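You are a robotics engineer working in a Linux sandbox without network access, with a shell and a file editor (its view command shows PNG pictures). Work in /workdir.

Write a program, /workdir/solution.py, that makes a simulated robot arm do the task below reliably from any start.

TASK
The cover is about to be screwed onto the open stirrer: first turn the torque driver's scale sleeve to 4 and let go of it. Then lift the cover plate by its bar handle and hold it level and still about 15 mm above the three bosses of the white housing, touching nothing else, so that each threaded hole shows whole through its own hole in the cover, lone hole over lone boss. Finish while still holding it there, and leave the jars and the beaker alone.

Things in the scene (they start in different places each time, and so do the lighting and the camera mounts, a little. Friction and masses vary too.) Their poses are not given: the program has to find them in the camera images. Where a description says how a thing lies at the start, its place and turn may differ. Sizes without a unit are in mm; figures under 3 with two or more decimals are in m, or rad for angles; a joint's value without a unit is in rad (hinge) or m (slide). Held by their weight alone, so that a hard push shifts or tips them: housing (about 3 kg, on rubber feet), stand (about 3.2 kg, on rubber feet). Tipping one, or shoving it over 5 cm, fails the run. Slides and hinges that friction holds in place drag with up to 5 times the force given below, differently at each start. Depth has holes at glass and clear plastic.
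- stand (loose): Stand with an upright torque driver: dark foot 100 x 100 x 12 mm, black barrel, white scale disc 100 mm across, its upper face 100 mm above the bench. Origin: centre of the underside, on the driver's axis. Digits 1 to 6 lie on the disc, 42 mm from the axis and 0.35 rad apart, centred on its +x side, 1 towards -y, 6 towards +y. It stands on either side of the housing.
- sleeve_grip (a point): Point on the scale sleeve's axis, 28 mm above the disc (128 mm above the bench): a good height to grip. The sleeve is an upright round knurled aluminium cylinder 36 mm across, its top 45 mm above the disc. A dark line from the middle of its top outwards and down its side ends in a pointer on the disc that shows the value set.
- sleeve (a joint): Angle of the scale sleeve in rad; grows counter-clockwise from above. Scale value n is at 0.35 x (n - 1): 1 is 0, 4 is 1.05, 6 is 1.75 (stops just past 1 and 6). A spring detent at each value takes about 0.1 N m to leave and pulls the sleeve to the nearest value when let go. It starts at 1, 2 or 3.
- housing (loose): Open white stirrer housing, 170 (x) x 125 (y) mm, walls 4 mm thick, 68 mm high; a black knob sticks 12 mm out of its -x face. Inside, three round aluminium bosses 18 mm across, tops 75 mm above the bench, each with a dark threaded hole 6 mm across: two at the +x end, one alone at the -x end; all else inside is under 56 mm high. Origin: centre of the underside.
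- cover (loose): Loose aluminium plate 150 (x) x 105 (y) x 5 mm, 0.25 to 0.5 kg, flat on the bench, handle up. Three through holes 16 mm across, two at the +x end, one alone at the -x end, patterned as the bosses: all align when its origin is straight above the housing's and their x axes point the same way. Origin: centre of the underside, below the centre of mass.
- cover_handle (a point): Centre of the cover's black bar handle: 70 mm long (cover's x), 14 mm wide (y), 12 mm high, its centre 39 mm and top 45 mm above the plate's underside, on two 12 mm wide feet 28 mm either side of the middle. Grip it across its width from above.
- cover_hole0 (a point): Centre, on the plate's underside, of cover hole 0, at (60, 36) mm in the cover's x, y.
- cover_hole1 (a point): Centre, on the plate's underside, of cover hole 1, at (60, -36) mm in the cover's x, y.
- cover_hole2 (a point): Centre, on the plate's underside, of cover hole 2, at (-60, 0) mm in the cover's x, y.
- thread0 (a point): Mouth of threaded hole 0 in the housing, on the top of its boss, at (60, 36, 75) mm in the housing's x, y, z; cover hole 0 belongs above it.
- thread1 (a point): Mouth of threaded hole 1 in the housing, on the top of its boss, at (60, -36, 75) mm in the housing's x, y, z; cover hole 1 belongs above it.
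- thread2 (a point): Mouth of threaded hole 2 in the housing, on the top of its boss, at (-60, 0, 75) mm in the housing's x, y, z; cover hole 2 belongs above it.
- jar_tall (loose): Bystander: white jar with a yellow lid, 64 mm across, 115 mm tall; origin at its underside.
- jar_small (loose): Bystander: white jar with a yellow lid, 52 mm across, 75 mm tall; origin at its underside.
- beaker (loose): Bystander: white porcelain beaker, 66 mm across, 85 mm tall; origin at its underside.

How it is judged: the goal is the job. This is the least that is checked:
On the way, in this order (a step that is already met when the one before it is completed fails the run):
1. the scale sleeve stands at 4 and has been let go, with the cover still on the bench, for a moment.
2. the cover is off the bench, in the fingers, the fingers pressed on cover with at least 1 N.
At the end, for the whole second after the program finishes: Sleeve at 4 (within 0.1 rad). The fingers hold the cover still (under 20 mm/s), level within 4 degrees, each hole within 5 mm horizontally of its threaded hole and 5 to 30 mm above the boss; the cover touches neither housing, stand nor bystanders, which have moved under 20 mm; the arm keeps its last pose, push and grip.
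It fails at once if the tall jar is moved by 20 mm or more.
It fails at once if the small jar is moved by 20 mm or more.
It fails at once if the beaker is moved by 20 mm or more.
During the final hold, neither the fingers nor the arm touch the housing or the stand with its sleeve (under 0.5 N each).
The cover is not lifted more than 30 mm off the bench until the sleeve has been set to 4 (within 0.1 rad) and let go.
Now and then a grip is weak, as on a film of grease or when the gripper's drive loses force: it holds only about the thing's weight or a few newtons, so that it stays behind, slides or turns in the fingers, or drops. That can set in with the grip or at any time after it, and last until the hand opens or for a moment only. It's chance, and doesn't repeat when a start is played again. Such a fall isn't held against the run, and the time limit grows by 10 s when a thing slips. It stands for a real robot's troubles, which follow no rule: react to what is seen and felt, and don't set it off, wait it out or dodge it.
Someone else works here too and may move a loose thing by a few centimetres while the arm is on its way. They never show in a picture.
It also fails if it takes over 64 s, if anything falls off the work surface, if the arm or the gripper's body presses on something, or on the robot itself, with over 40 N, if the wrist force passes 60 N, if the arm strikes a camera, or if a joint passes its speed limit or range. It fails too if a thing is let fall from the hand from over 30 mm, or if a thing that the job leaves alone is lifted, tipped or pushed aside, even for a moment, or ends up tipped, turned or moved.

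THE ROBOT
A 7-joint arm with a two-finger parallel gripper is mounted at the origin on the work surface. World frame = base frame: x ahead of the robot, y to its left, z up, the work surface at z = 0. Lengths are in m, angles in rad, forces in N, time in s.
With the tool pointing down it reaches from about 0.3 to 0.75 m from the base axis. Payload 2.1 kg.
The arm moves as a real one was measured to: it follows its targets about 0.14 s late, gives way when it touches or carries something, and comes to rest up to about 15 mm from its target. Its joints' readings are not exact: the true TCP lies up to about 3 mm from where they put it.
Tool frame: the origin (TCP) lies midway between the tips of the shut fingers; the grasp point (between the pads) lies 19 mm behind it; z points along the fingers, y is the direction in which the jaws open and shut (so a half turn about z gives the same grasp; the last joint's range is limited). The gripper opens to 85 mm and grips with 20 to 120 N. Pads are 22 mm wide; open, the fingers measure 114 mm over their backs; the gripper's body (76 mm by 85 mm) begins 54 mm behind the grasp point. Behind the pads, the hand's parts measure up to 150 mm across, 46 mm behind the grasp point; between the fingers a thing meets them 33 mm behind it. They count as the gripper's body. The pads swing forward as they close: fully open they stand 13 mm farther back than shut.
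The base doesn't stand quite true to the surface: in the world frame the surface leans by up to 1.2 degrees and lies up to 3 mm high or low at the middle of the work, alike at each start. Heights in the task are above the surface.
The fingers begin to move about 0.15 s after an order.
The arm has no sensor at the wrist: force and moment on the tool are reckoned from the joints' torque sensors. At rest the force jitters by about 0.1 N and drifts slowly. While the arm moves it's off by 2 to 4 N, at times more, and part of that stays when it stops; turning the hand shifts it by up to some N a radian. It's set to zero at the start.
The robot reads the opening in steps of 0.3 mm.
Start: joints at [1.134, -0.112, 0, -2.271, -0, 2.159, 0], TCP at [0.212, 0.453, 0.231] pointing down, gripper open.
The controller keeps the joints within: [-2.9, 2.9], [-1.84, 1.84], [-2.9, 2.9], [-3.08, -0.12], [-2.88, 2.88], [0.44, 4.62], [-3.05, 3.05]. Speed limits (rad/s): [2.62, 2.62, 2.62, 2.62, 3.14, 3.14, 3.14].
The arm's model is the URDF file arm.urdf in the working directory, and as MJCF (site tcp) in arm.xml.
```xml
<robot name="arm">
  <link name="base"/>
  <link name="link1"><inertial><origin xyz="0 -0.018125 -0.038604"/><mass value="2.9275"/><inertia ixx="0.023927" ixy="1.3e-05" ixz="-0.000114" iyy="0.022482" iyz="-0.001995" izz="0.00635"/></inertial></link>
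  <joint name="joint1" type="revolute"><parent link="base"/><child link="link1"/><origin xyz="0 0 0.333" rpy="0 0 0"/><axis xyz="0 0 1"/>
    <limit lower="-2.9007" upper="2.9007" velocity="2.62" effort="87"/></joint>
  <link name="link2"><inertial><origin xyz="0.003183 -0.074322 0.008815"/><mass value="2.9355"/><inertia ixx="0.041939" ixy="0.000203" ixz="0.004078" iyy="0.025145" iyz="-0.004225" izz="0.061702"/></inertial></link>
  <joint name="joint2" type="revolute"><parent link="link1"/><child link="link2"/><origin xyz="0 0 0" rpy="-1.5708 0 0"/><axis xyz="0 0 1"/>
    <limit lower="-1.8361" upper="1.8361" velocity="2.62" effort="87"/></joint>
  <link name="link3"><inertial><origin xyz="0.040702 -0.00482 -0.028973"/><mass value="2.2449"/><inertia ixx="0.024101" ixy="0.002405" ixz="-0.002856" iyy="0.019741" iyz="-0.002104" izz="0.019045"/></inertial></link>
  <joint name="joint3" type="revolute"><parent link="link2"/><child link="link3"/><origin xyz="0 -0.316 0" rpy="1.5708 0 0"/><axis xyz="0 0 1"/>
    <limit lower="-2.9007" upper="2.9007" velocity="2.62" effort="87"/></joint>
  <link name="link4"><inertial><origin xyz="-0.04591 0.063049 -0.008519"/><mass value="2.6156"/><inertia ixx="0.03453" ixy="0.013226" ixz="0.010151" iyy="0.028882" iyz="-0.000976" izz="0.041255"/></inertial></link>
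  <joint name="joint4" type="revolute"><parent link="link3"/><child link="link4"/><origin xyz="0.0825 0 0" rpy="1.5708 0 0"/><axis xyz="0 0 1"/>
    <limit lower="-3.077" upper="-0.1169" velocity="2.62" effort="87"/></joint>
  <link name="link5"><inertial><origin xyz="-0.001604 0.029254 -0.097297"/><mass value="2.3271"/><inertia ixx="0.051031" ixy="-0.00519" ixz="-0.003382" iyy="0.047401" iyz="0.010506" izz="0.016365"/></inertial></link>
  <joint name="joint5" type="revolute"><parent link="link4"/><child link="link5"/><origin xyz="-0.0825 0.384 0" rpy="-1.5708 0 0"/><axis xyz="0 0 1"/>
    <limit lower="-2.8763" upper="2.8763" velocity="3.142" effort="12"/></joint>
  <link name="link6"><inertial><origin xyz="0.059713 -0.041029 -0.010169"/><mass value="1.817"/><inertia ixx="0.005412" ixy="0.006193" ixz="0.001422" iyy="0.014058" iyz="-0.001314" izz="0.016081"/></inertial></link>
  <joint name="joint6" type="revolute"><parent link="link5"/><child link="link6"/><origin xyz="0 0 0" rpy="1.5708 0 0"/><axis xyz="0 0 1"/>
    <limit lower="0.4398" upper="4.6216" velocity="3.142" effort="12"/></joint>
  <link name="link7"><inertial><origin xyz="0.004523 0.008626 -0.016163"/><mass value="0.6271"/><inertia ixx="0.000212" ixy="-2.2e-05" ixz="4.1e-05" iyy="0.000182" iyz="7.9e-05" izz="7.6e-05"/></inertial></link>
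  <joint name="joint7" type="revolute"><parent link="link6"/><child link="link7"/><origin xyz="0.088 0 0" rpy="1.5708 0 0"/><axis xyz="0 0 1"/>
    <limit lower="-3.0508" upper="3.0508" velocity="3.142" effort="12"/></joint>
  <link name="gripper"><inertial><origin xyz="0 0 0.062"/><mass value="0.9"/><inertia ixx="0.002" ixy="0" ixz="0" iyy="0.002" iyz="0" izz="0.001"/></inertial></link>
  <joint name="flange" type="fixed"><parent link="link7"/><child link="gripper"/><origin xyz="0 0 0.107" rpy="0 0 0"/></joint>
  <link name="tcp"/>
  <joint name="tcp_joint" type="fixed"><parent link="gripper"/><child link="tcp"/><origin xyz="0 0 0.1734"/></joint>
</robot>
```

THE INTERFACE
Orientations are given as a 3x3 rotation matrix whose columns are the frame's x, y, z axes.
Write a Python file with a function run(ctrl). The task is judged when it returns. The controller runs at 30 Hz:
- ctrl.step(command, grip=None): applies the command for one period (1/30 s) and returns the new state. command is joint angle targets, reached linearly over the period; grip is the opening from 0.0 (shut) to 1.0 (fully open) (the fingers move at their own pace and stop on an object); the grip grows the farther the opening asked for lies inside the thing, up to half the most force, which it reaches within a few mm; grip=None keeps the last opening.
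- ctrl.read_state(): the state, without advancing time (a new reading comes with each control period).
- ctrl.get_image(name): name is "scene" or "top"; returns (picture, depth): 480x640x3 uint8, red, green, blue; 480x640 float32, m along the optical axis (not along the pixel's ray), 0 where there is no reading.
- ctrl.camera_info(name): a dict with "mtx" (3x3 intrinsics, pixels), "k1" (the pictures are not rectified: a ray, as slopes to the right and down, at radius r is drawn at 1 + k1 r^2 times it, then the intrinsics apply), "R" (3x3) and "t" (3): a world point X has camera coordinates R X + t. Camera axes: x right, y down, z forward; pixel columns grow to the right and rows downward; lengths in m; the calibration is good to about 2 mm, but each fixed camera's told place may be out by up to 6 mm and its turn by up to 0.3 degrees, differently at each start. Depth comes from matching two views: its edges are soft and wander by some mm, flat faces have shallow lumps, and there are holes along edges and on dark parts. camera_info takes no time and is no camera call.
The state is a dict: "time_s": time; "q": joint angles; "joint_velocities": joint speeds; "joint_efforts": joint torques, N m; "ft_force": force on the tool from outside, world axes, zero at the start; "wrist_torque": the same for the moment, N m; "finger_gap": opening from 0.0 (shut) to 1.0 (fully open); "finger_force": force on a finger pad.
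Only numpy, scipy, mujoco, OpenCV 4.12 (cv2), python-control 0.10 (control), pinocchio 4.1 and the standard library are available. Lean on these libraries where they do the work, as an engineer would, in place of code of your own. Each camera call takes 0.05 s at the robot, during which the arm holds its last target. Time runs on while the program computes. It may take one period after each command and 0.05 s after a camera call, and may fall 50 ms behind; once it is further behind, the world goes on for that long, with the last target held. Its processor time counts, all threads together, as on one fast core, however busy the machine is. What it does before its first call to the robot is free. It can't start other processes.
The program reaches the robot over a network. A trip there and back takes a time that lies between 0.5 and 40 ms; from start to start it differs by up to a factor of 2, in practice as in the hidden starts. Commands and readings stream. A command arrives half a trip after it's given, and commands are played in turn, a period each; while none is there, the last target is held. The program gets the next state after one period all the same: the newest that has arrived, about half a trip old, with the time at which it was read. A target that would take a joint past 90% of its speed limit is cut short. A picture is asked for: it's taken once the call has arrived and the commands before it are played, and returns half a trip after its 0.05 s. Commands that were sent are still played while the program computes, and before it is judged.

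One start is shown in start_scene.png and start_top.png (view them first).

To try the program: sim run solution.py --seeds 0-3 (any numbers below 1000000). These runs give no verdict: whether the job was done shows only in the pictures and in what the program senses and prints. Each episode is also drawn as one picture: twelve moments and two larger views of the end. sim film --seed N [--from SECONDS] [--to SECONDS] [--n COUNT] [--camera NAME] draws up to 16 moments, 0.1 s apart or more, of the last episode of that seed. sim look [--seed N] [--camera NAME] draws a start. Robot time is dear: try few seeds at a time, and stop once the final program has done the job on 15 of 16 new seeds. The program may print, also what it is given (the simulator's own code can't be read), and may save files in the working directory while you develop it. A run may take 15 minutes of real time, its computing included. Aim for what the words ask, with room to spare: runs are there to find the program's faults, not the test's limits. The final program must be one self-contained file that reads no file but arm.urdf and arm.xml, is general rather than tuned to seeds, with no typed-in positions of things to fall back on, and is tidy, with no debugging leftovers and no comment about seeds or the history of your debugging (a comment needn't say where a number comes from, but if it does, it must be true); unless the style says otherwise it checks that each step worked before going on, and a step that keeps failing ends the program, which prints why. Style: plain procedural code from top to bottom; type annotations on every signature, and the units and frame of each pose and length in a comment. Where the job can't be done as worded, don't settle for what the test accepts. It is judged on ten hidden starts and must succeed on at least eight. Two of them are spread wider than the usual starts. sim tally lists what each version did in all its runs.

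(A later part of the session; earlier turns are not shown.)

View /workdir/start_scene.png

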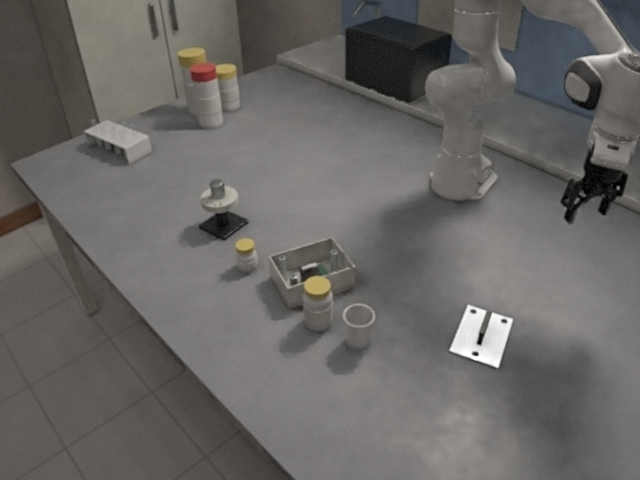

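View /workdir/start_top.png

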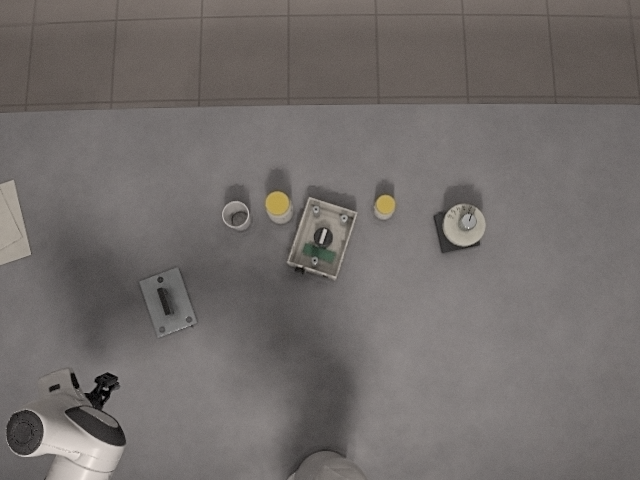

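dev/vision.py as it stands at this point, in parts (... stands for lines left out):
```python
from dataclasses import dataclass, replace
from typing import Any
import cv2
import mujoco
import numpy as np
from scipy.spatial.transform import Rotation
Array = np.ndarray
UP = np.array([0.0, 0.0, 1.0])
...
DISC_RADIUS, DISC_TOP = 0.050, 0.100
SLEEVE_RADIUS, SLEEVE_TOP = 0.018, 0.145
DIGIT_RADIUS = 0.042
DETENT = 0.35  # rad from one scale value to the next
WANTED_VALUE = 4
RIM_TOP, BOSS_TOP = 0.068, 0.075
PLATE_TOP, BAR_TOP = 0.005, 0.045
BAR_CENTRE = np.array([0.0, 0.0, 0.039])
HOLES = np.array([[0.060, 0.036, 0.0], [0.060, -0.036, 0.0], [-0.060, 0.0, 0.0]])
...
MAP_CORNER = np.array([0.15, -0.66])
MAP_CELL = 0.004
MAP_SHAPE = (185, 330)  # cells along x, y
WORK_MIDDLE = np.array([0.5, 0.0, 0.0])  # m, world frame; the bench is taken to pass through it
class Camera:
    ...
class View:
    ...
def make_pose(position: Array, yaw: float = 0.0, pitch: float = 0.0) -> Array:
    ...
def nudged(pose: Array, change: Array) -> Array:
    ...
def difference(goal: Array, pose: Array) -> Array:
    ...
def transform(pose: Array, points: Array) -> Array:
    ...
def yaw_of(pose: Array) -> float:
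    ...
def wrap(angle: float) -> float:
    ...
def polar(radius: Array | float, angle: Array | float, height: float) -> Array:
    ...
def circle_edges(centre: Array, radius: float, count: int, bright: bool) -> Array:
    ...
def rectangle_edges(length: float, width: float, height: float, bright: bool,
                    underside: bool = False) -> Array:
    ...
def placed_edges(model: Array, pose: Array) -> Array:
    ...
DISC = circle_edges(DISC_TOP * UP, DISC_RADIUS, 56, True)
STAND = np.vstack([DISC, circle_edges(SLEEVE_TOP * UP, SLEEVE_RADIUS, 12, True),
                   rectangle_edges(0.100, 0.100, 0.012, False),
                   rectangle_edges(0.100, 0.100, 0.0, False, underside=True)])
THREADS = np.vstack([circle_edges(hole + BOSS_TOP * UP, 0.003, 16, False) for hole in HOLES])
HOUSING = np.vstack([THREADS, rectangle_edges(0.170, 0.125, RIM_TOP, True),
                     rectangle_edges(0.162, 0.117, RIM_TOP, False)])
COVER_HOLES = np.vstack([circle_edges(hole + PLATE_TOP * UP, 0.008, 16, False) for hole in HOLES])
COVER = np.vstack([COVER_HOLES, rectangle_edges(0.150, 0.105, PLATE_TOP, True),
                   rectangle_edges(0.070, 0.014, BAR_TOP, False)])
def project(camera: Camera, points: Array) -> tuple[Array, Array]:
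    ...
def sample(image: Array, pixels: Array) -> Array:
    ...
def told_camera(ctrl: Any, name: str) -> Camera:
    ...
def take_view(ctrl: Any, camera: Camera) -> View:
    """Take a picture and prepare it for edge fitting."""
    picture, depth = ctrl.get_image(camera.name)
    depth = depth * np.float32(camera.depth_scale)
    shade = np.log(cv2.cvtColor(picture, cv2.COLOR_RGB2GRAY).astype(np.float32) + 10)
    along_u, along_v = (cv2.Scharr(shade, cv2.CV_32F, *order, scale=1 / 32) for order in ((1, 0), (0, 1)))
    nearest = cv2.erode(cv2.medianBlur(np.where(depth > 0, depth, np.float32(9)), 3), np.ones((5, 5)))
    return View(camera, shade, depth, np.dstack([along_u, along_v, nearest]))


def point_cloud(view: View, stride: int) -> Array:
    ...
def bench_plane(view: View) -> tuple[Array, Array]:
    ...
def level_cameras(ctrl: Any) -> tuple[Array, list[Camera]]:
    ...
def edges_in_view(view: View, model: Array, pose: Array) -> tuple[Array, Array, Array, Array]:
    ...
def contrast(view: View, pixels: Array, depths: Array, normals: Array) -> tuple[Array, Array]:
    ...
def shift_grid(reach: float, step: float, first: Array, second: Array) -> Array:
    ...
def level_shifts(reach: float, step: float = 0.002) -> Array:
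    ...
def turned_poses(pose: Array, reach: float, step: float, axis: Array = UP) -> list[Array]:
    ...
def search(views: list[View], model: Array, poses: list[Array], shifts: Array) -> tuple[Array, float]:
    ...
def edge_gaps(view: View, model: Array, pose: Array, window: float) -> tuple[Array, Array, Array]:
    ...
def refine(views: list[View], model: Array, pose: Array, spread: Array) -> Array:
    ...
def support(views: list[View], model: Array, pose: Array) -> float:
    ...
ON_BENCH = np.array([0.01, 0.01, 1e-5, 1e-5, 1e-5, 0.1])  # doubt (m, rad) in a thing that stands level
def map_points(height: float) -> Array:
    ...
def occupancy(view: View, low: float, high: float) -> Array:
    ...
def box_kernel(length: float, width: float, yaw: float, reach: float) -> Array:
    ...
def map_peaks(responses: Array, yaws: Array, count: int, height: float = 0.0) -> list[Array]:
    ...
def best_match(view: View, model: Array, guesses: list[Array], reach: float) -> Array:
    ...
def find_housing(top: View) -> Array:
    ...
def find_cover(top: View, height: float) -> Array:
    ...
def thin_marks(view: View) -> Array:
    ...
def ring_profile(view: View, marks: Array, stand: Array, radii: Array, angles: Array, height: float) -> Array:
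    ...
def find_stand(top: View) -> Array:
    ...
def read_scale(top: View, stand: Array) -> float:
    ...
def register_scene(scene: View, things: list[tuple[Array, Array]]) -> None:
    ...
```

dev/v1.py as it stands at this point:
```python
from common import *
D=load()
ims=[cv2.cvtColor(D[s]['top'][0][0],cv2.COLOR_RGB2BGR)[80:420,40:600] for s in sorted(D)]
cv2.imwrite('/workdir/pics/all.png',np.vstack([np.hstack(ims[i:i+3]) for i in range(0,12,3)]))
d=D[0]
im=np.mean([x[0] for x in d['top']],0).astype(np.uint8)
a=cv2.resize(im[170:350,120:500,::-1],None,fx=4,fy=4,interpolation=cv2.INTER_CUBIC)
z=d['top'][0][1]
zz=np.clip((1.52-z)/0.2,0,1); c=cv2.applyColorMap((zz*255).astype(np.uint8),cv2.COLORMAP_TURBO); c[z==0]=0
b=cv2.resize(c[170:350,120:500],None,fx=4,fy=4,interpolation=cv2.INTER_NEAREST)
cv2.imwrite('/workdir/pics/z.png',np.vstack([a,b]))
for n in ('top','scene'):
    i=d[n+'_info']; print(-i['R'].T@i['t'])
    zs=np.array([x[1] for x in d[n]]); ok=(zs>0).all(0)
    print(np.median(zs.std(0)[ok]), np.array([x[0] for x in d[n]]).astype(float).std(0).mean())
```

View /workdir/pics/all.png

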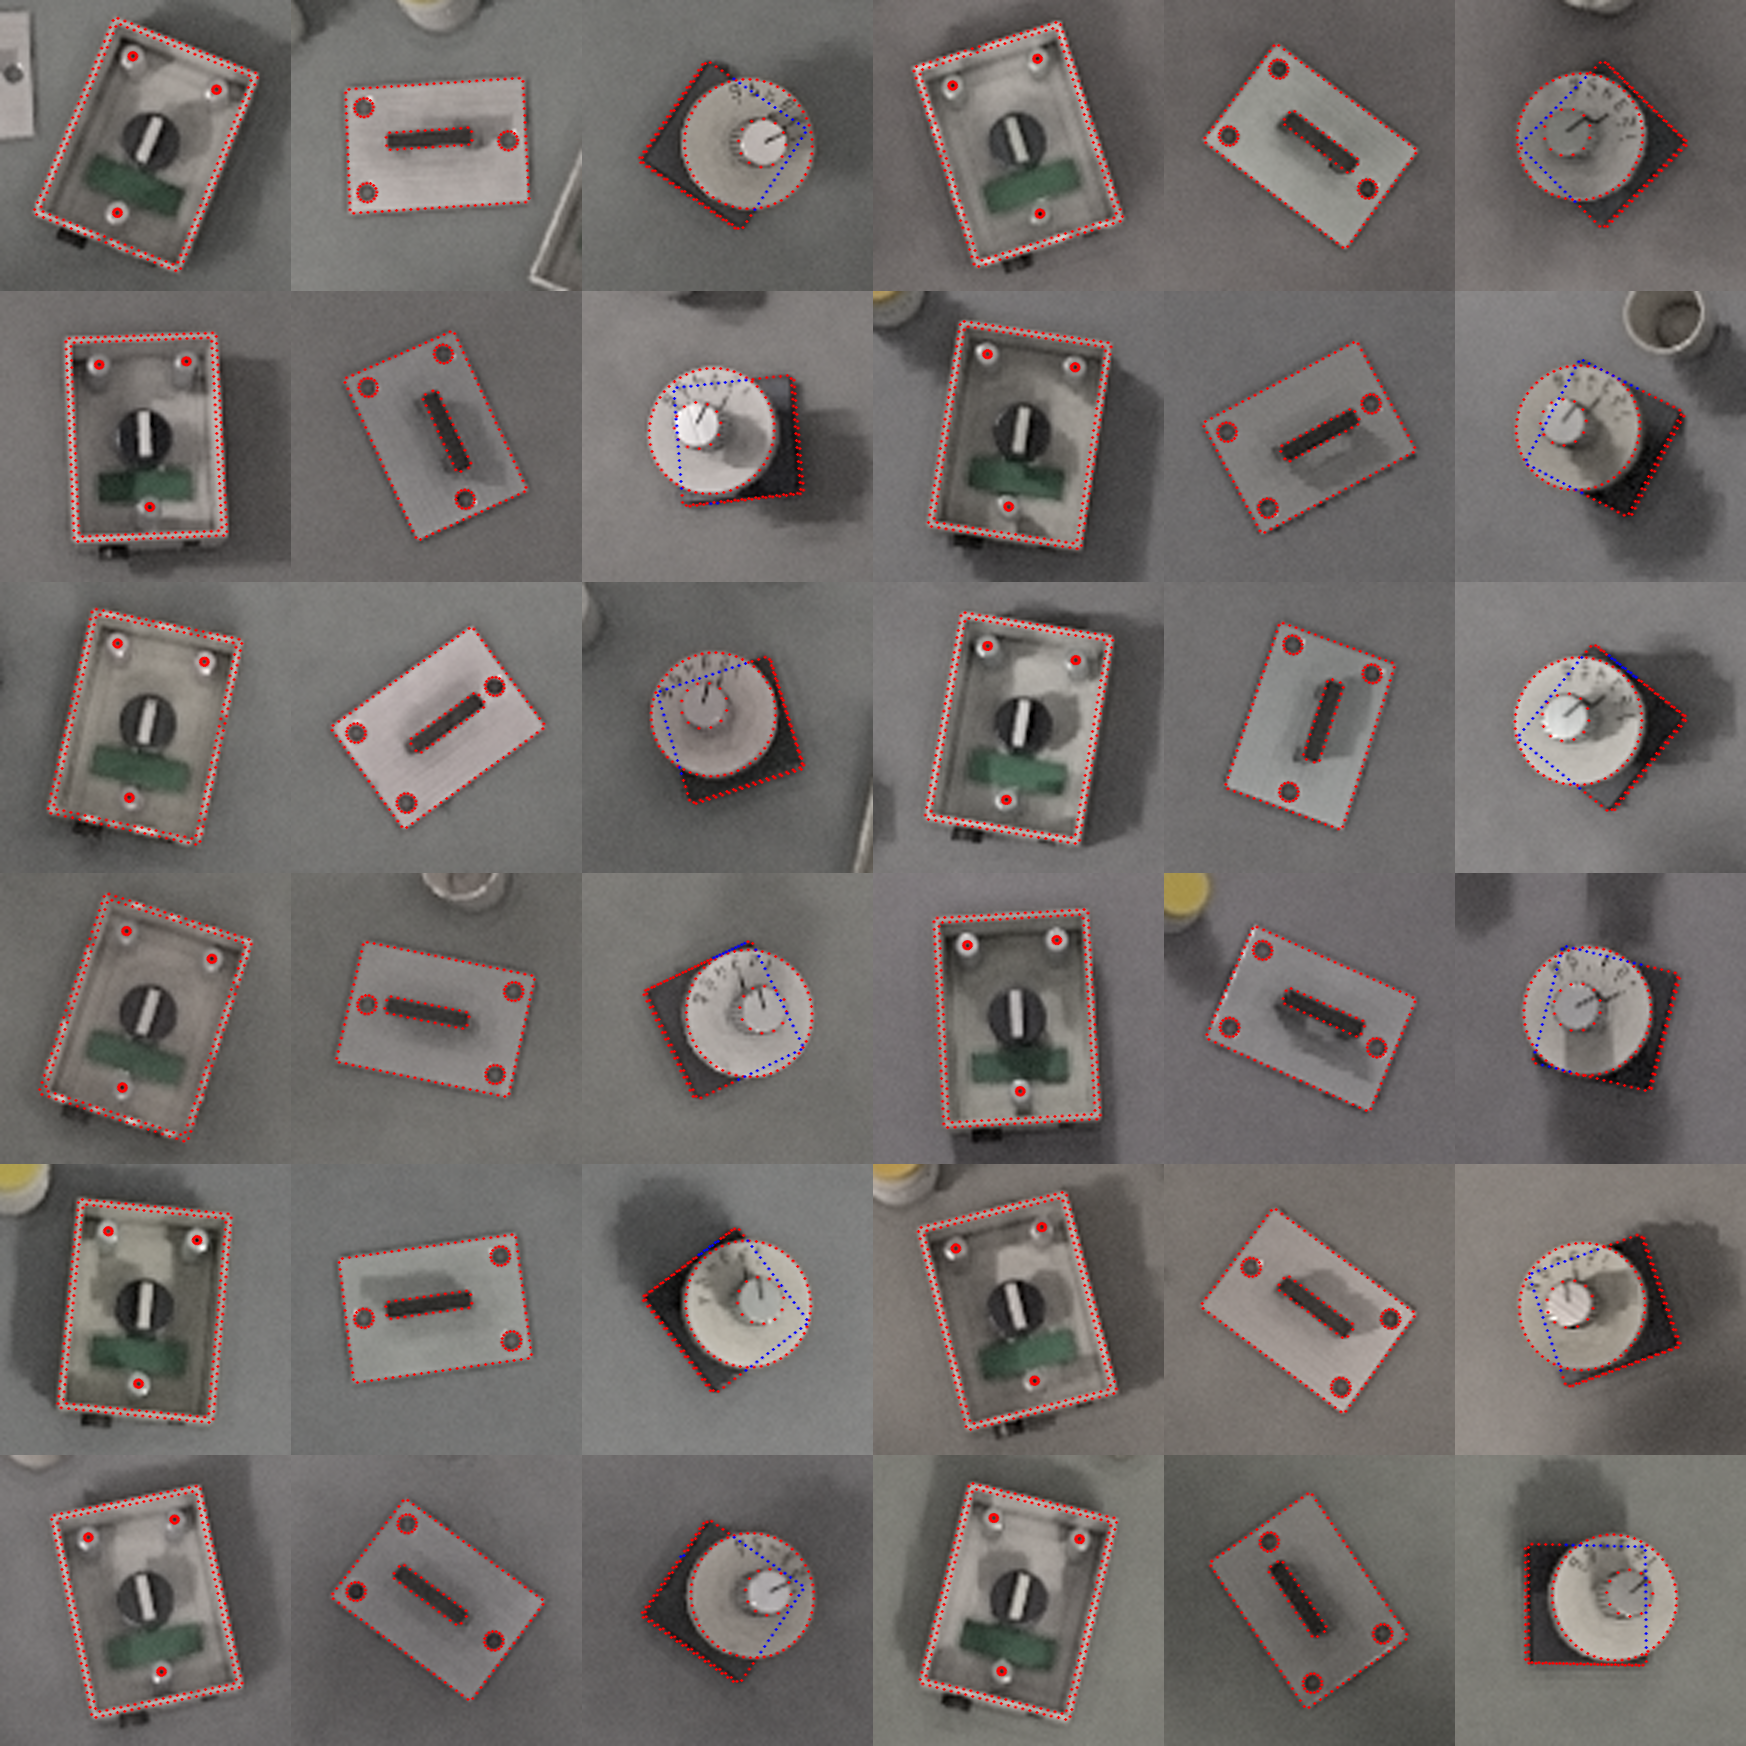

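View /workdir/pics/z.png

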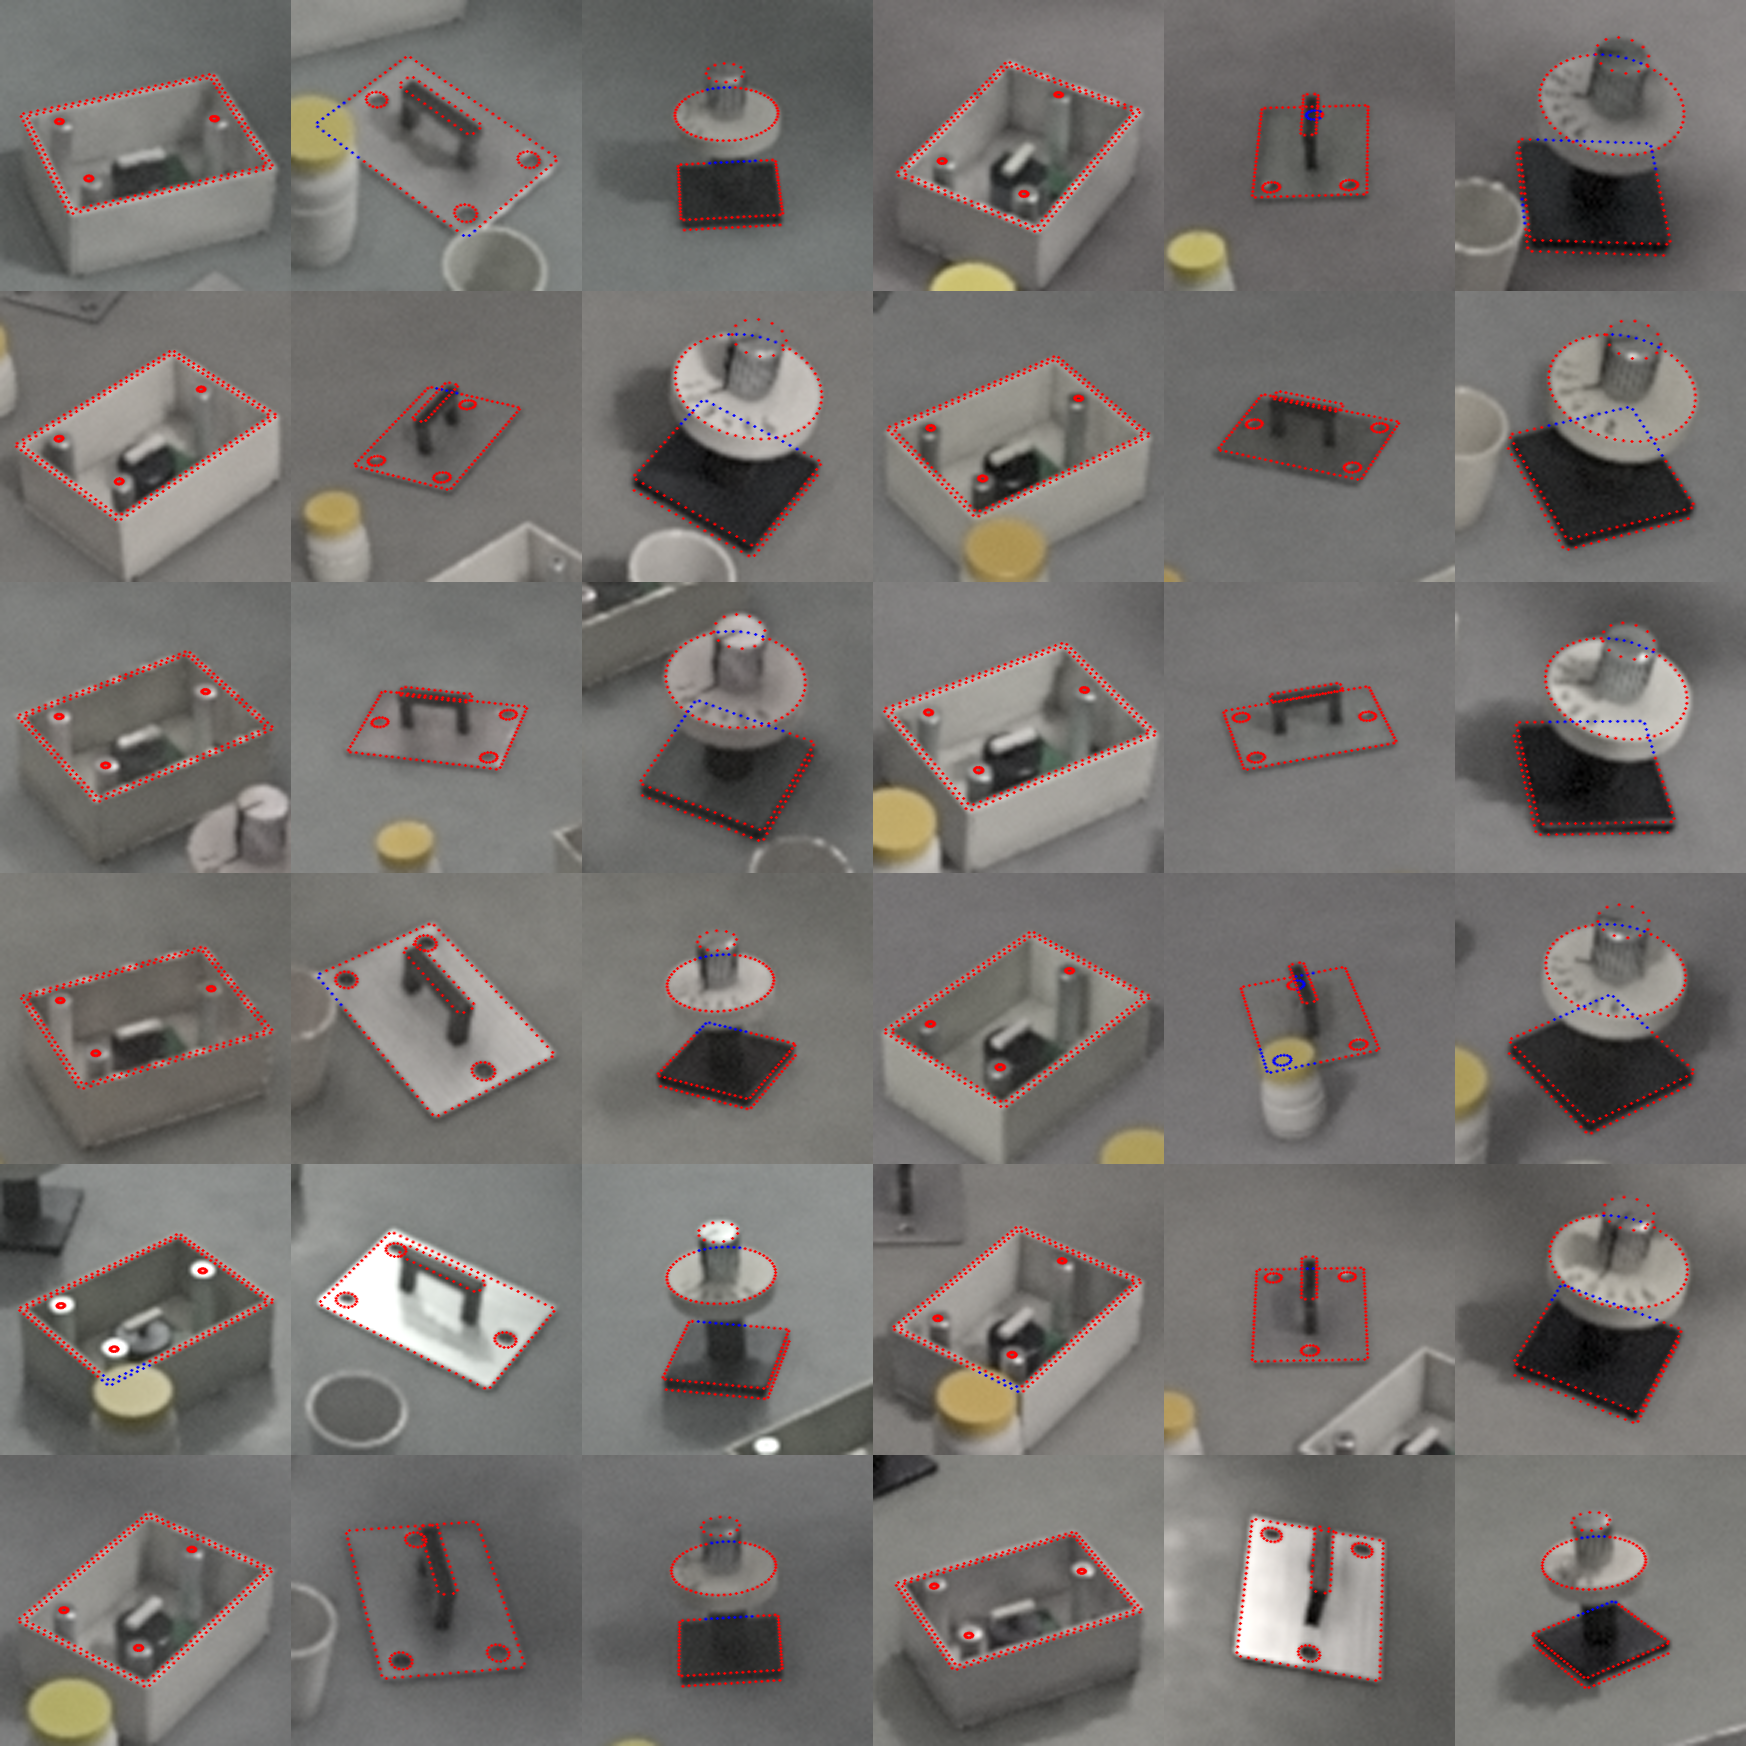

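```bash
cd /workdir/dev; python3 - <<'E'
s=open('vision.py').read()
s=s.replace('''    shade = np.log(cv2.cvtColor(picture, cv2.COLOR_RGB2GRAY).astype(np.float32) + 10)
    along_u, along_v = (cv2.Scharr(shade, cv2.CV_32F, *order, scale=1 / 32) for order in ((1, 0), (0, 1)))
''','''    grey = cv2.cvtColor(picture, cv2.COLOR_RGB2GRAY).astype(np.float32) + 10
    level = cv2.blur(grey, (11, 11))
    along_u, along_v = (cv2.Scharr(grey, cv2.CV_32F, *order, scale=1 / 32) / level for order in ((1, 0), (0, 1)))
''').replace("View(camera, shade, depth","View(camera, np.log(grey), depth")
open('vision.py','w').write(s)
E
OMP_NUM_THREADS=1 OPENBLAS_NUM_THREADS=1 python3 t1.py | grep val | cut -c1-50
cat > arm1.py <<'E'
import numpy as np, mujoco, pickle
from scipy.spatial.transform import Rotation as Ro
m=mujoco.MjModel.from_xml_path('arm.xml'); d=mujoco.MjData(m)
def fk(q):
    d.qpos[:]=q; mujoco.mj_kinematics(m,d); return d.site_xpos[0].copy(), d.site_xmat[0].reshape(3,3).copy()
def ik(q,p,R):
    q=q.copy()
    for _ in range(30):
        a,b=fk(q); mujoco.mj_comPos(m,d); J=np.zeros((6,7)); mujoco.mj_jacSite(m,d,J[:3],J[3:],0)
        e=np.r_[p-a,Ro.from_matrix(R@b.T).as_rotvec()]
        Jp=np.linalg.pinv(J); z=np.zeros(7); z[2]=-q[2]*.3
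        q+=np.clip(Jp@e+z-Jp@J@z,-.3,.3)
    return q
def run(ctrl):
    L=[]; s=ctrl.read_state(); q=s['q'].copy()
    def st(c,g=None):
        s=ctrl.step(c,g); L.append(dict(s,cmd=c.copy(),g=g)); return s
    D=np.diag([1,-1,-1.])
    def go(q0,q1,T,hold,g=None):
        n=int(T*30)
        for i in range(1,n+1):
            u=i/n; st(q0+(q1-q0)*u**3*(10-15*u+6*u*u),g)
        for i in range(int(hold*30)): st(q1,g)
        return q1
    R=lambda y: Ro.from_euler('z',y).as_matrix()@D
    q=go(q,ik(q,np.array([.45,.3,.25]),R(.5)),1.2,1.,0.5)
    q=go(q,ik(q,np.array([.45,-.3,.25]),R(-.5)),2.,1.,1.)
    q=go(q,ik(q,np.array([.45,-.3,.25]),R(.5)),1.,1.,0.)
    q=go(q,ik(q,np.array([.35,0,.25]),R(0)),1.5,.7)
    # slow ramps: backlash of the target
    for dv in ([.02,0,0],[0,0,0],[0,.02,0],[0,0,0],[0,0,.02],[0,0,0]):
        q=go(q,ik(q,np.array([.35,0,.25])+dv,R(0)),1.,.3)
    pickle.dump(L,open('data/arm1.pkl','wb'))
E
cd ..; sim run dev/arm1.py --seeds 0
```

```text
0 val 1.90 [1.9   3.2   0.647 0.406] t [0.145 0.13
1 val 3.20 [3.25  3.15  0.561 0.337] t [0.125 0.12
2 val 2.15 [2.25  2.05  0.583 0.312] t [0.114 0.12
3 val 3.10 [3.1   3.1   0.373 0.346] t [0.111 0.12
4 val 2.20 [2.25  2.15  0.829 0.459] t [0.109 0.12
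5 val 3.20 [3.25 3.15 0.45 0.37] t [0.111 0.126 0.
6 val 2.80 [2.65  2.85  0.574 0.648] t [0.111 0.12
7 val 1.20 [1.3   1.15  0.423 0.309] t [0.112 0.12
8 val 1.85 [1.6   1.85  0.476 0.438] t [0.112 0.12
9 val 3.15 [3.25  3.15  0.346 0.43 ] t [0.11  0.12
10 val 1.75 [2.    1.65  0.522 0.388] t [0.11  0.1
11 val 1.00 [0.95  0.45  0.564 0.525] t [0.113 0.1
seed 0: ran (18.51 s)
  peaks (forces smoothed over 0.04 s; joint_speed as a share of its limit): {'wrist_N': 1.9, 'joint_speed': 0.55}
seed 0 drawn, picture: /workdir/pics/film_15_0.png
1 run
```

```bash
cd /workdir; cat > dev/p1.py <<'E'
import sys; sys.path.insert(0,'dev')
import pickle, numpy as np, matplotlib; matplotlib.use('Agg'); import matplotlib.pyplot as plt
from arm1 import fk
L=pickle.load(open('data/arm1.pkl','rb')); g=lambda k: np.array([l[k] for l in L]); t=g('time_s')
f,a=plt.subplots(6,1,figsize=(16,15),sharex=True)
a[0].plot(t,g('cmd')); a[1].plot(t,(g('cmd')-g('q'))*1e3); a[1].set_ylim(-50,50); a[1].legend(range(1,8))
pc=np.array([fk(q)[0] for q in g('cmd')]); pq=np.array([fk(q)[0] for q in g('q')])
a[2].plot(t,(pc-pq)*1e3); a[2].set_ylim(-25,25); a[3].plot(t,g('ft_force')); a[4].plot(t,g('wrist_torque')); a[5].plot(t,g('finger_gap'))
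for x in a: x.grid()
plt.tight_layout(); plt.savefig('pics/z.png',dpi=90)
E
python3 dev/p1.py
```

View /workdir/pics/z.png

View /workdir/pics/film_15_0.png

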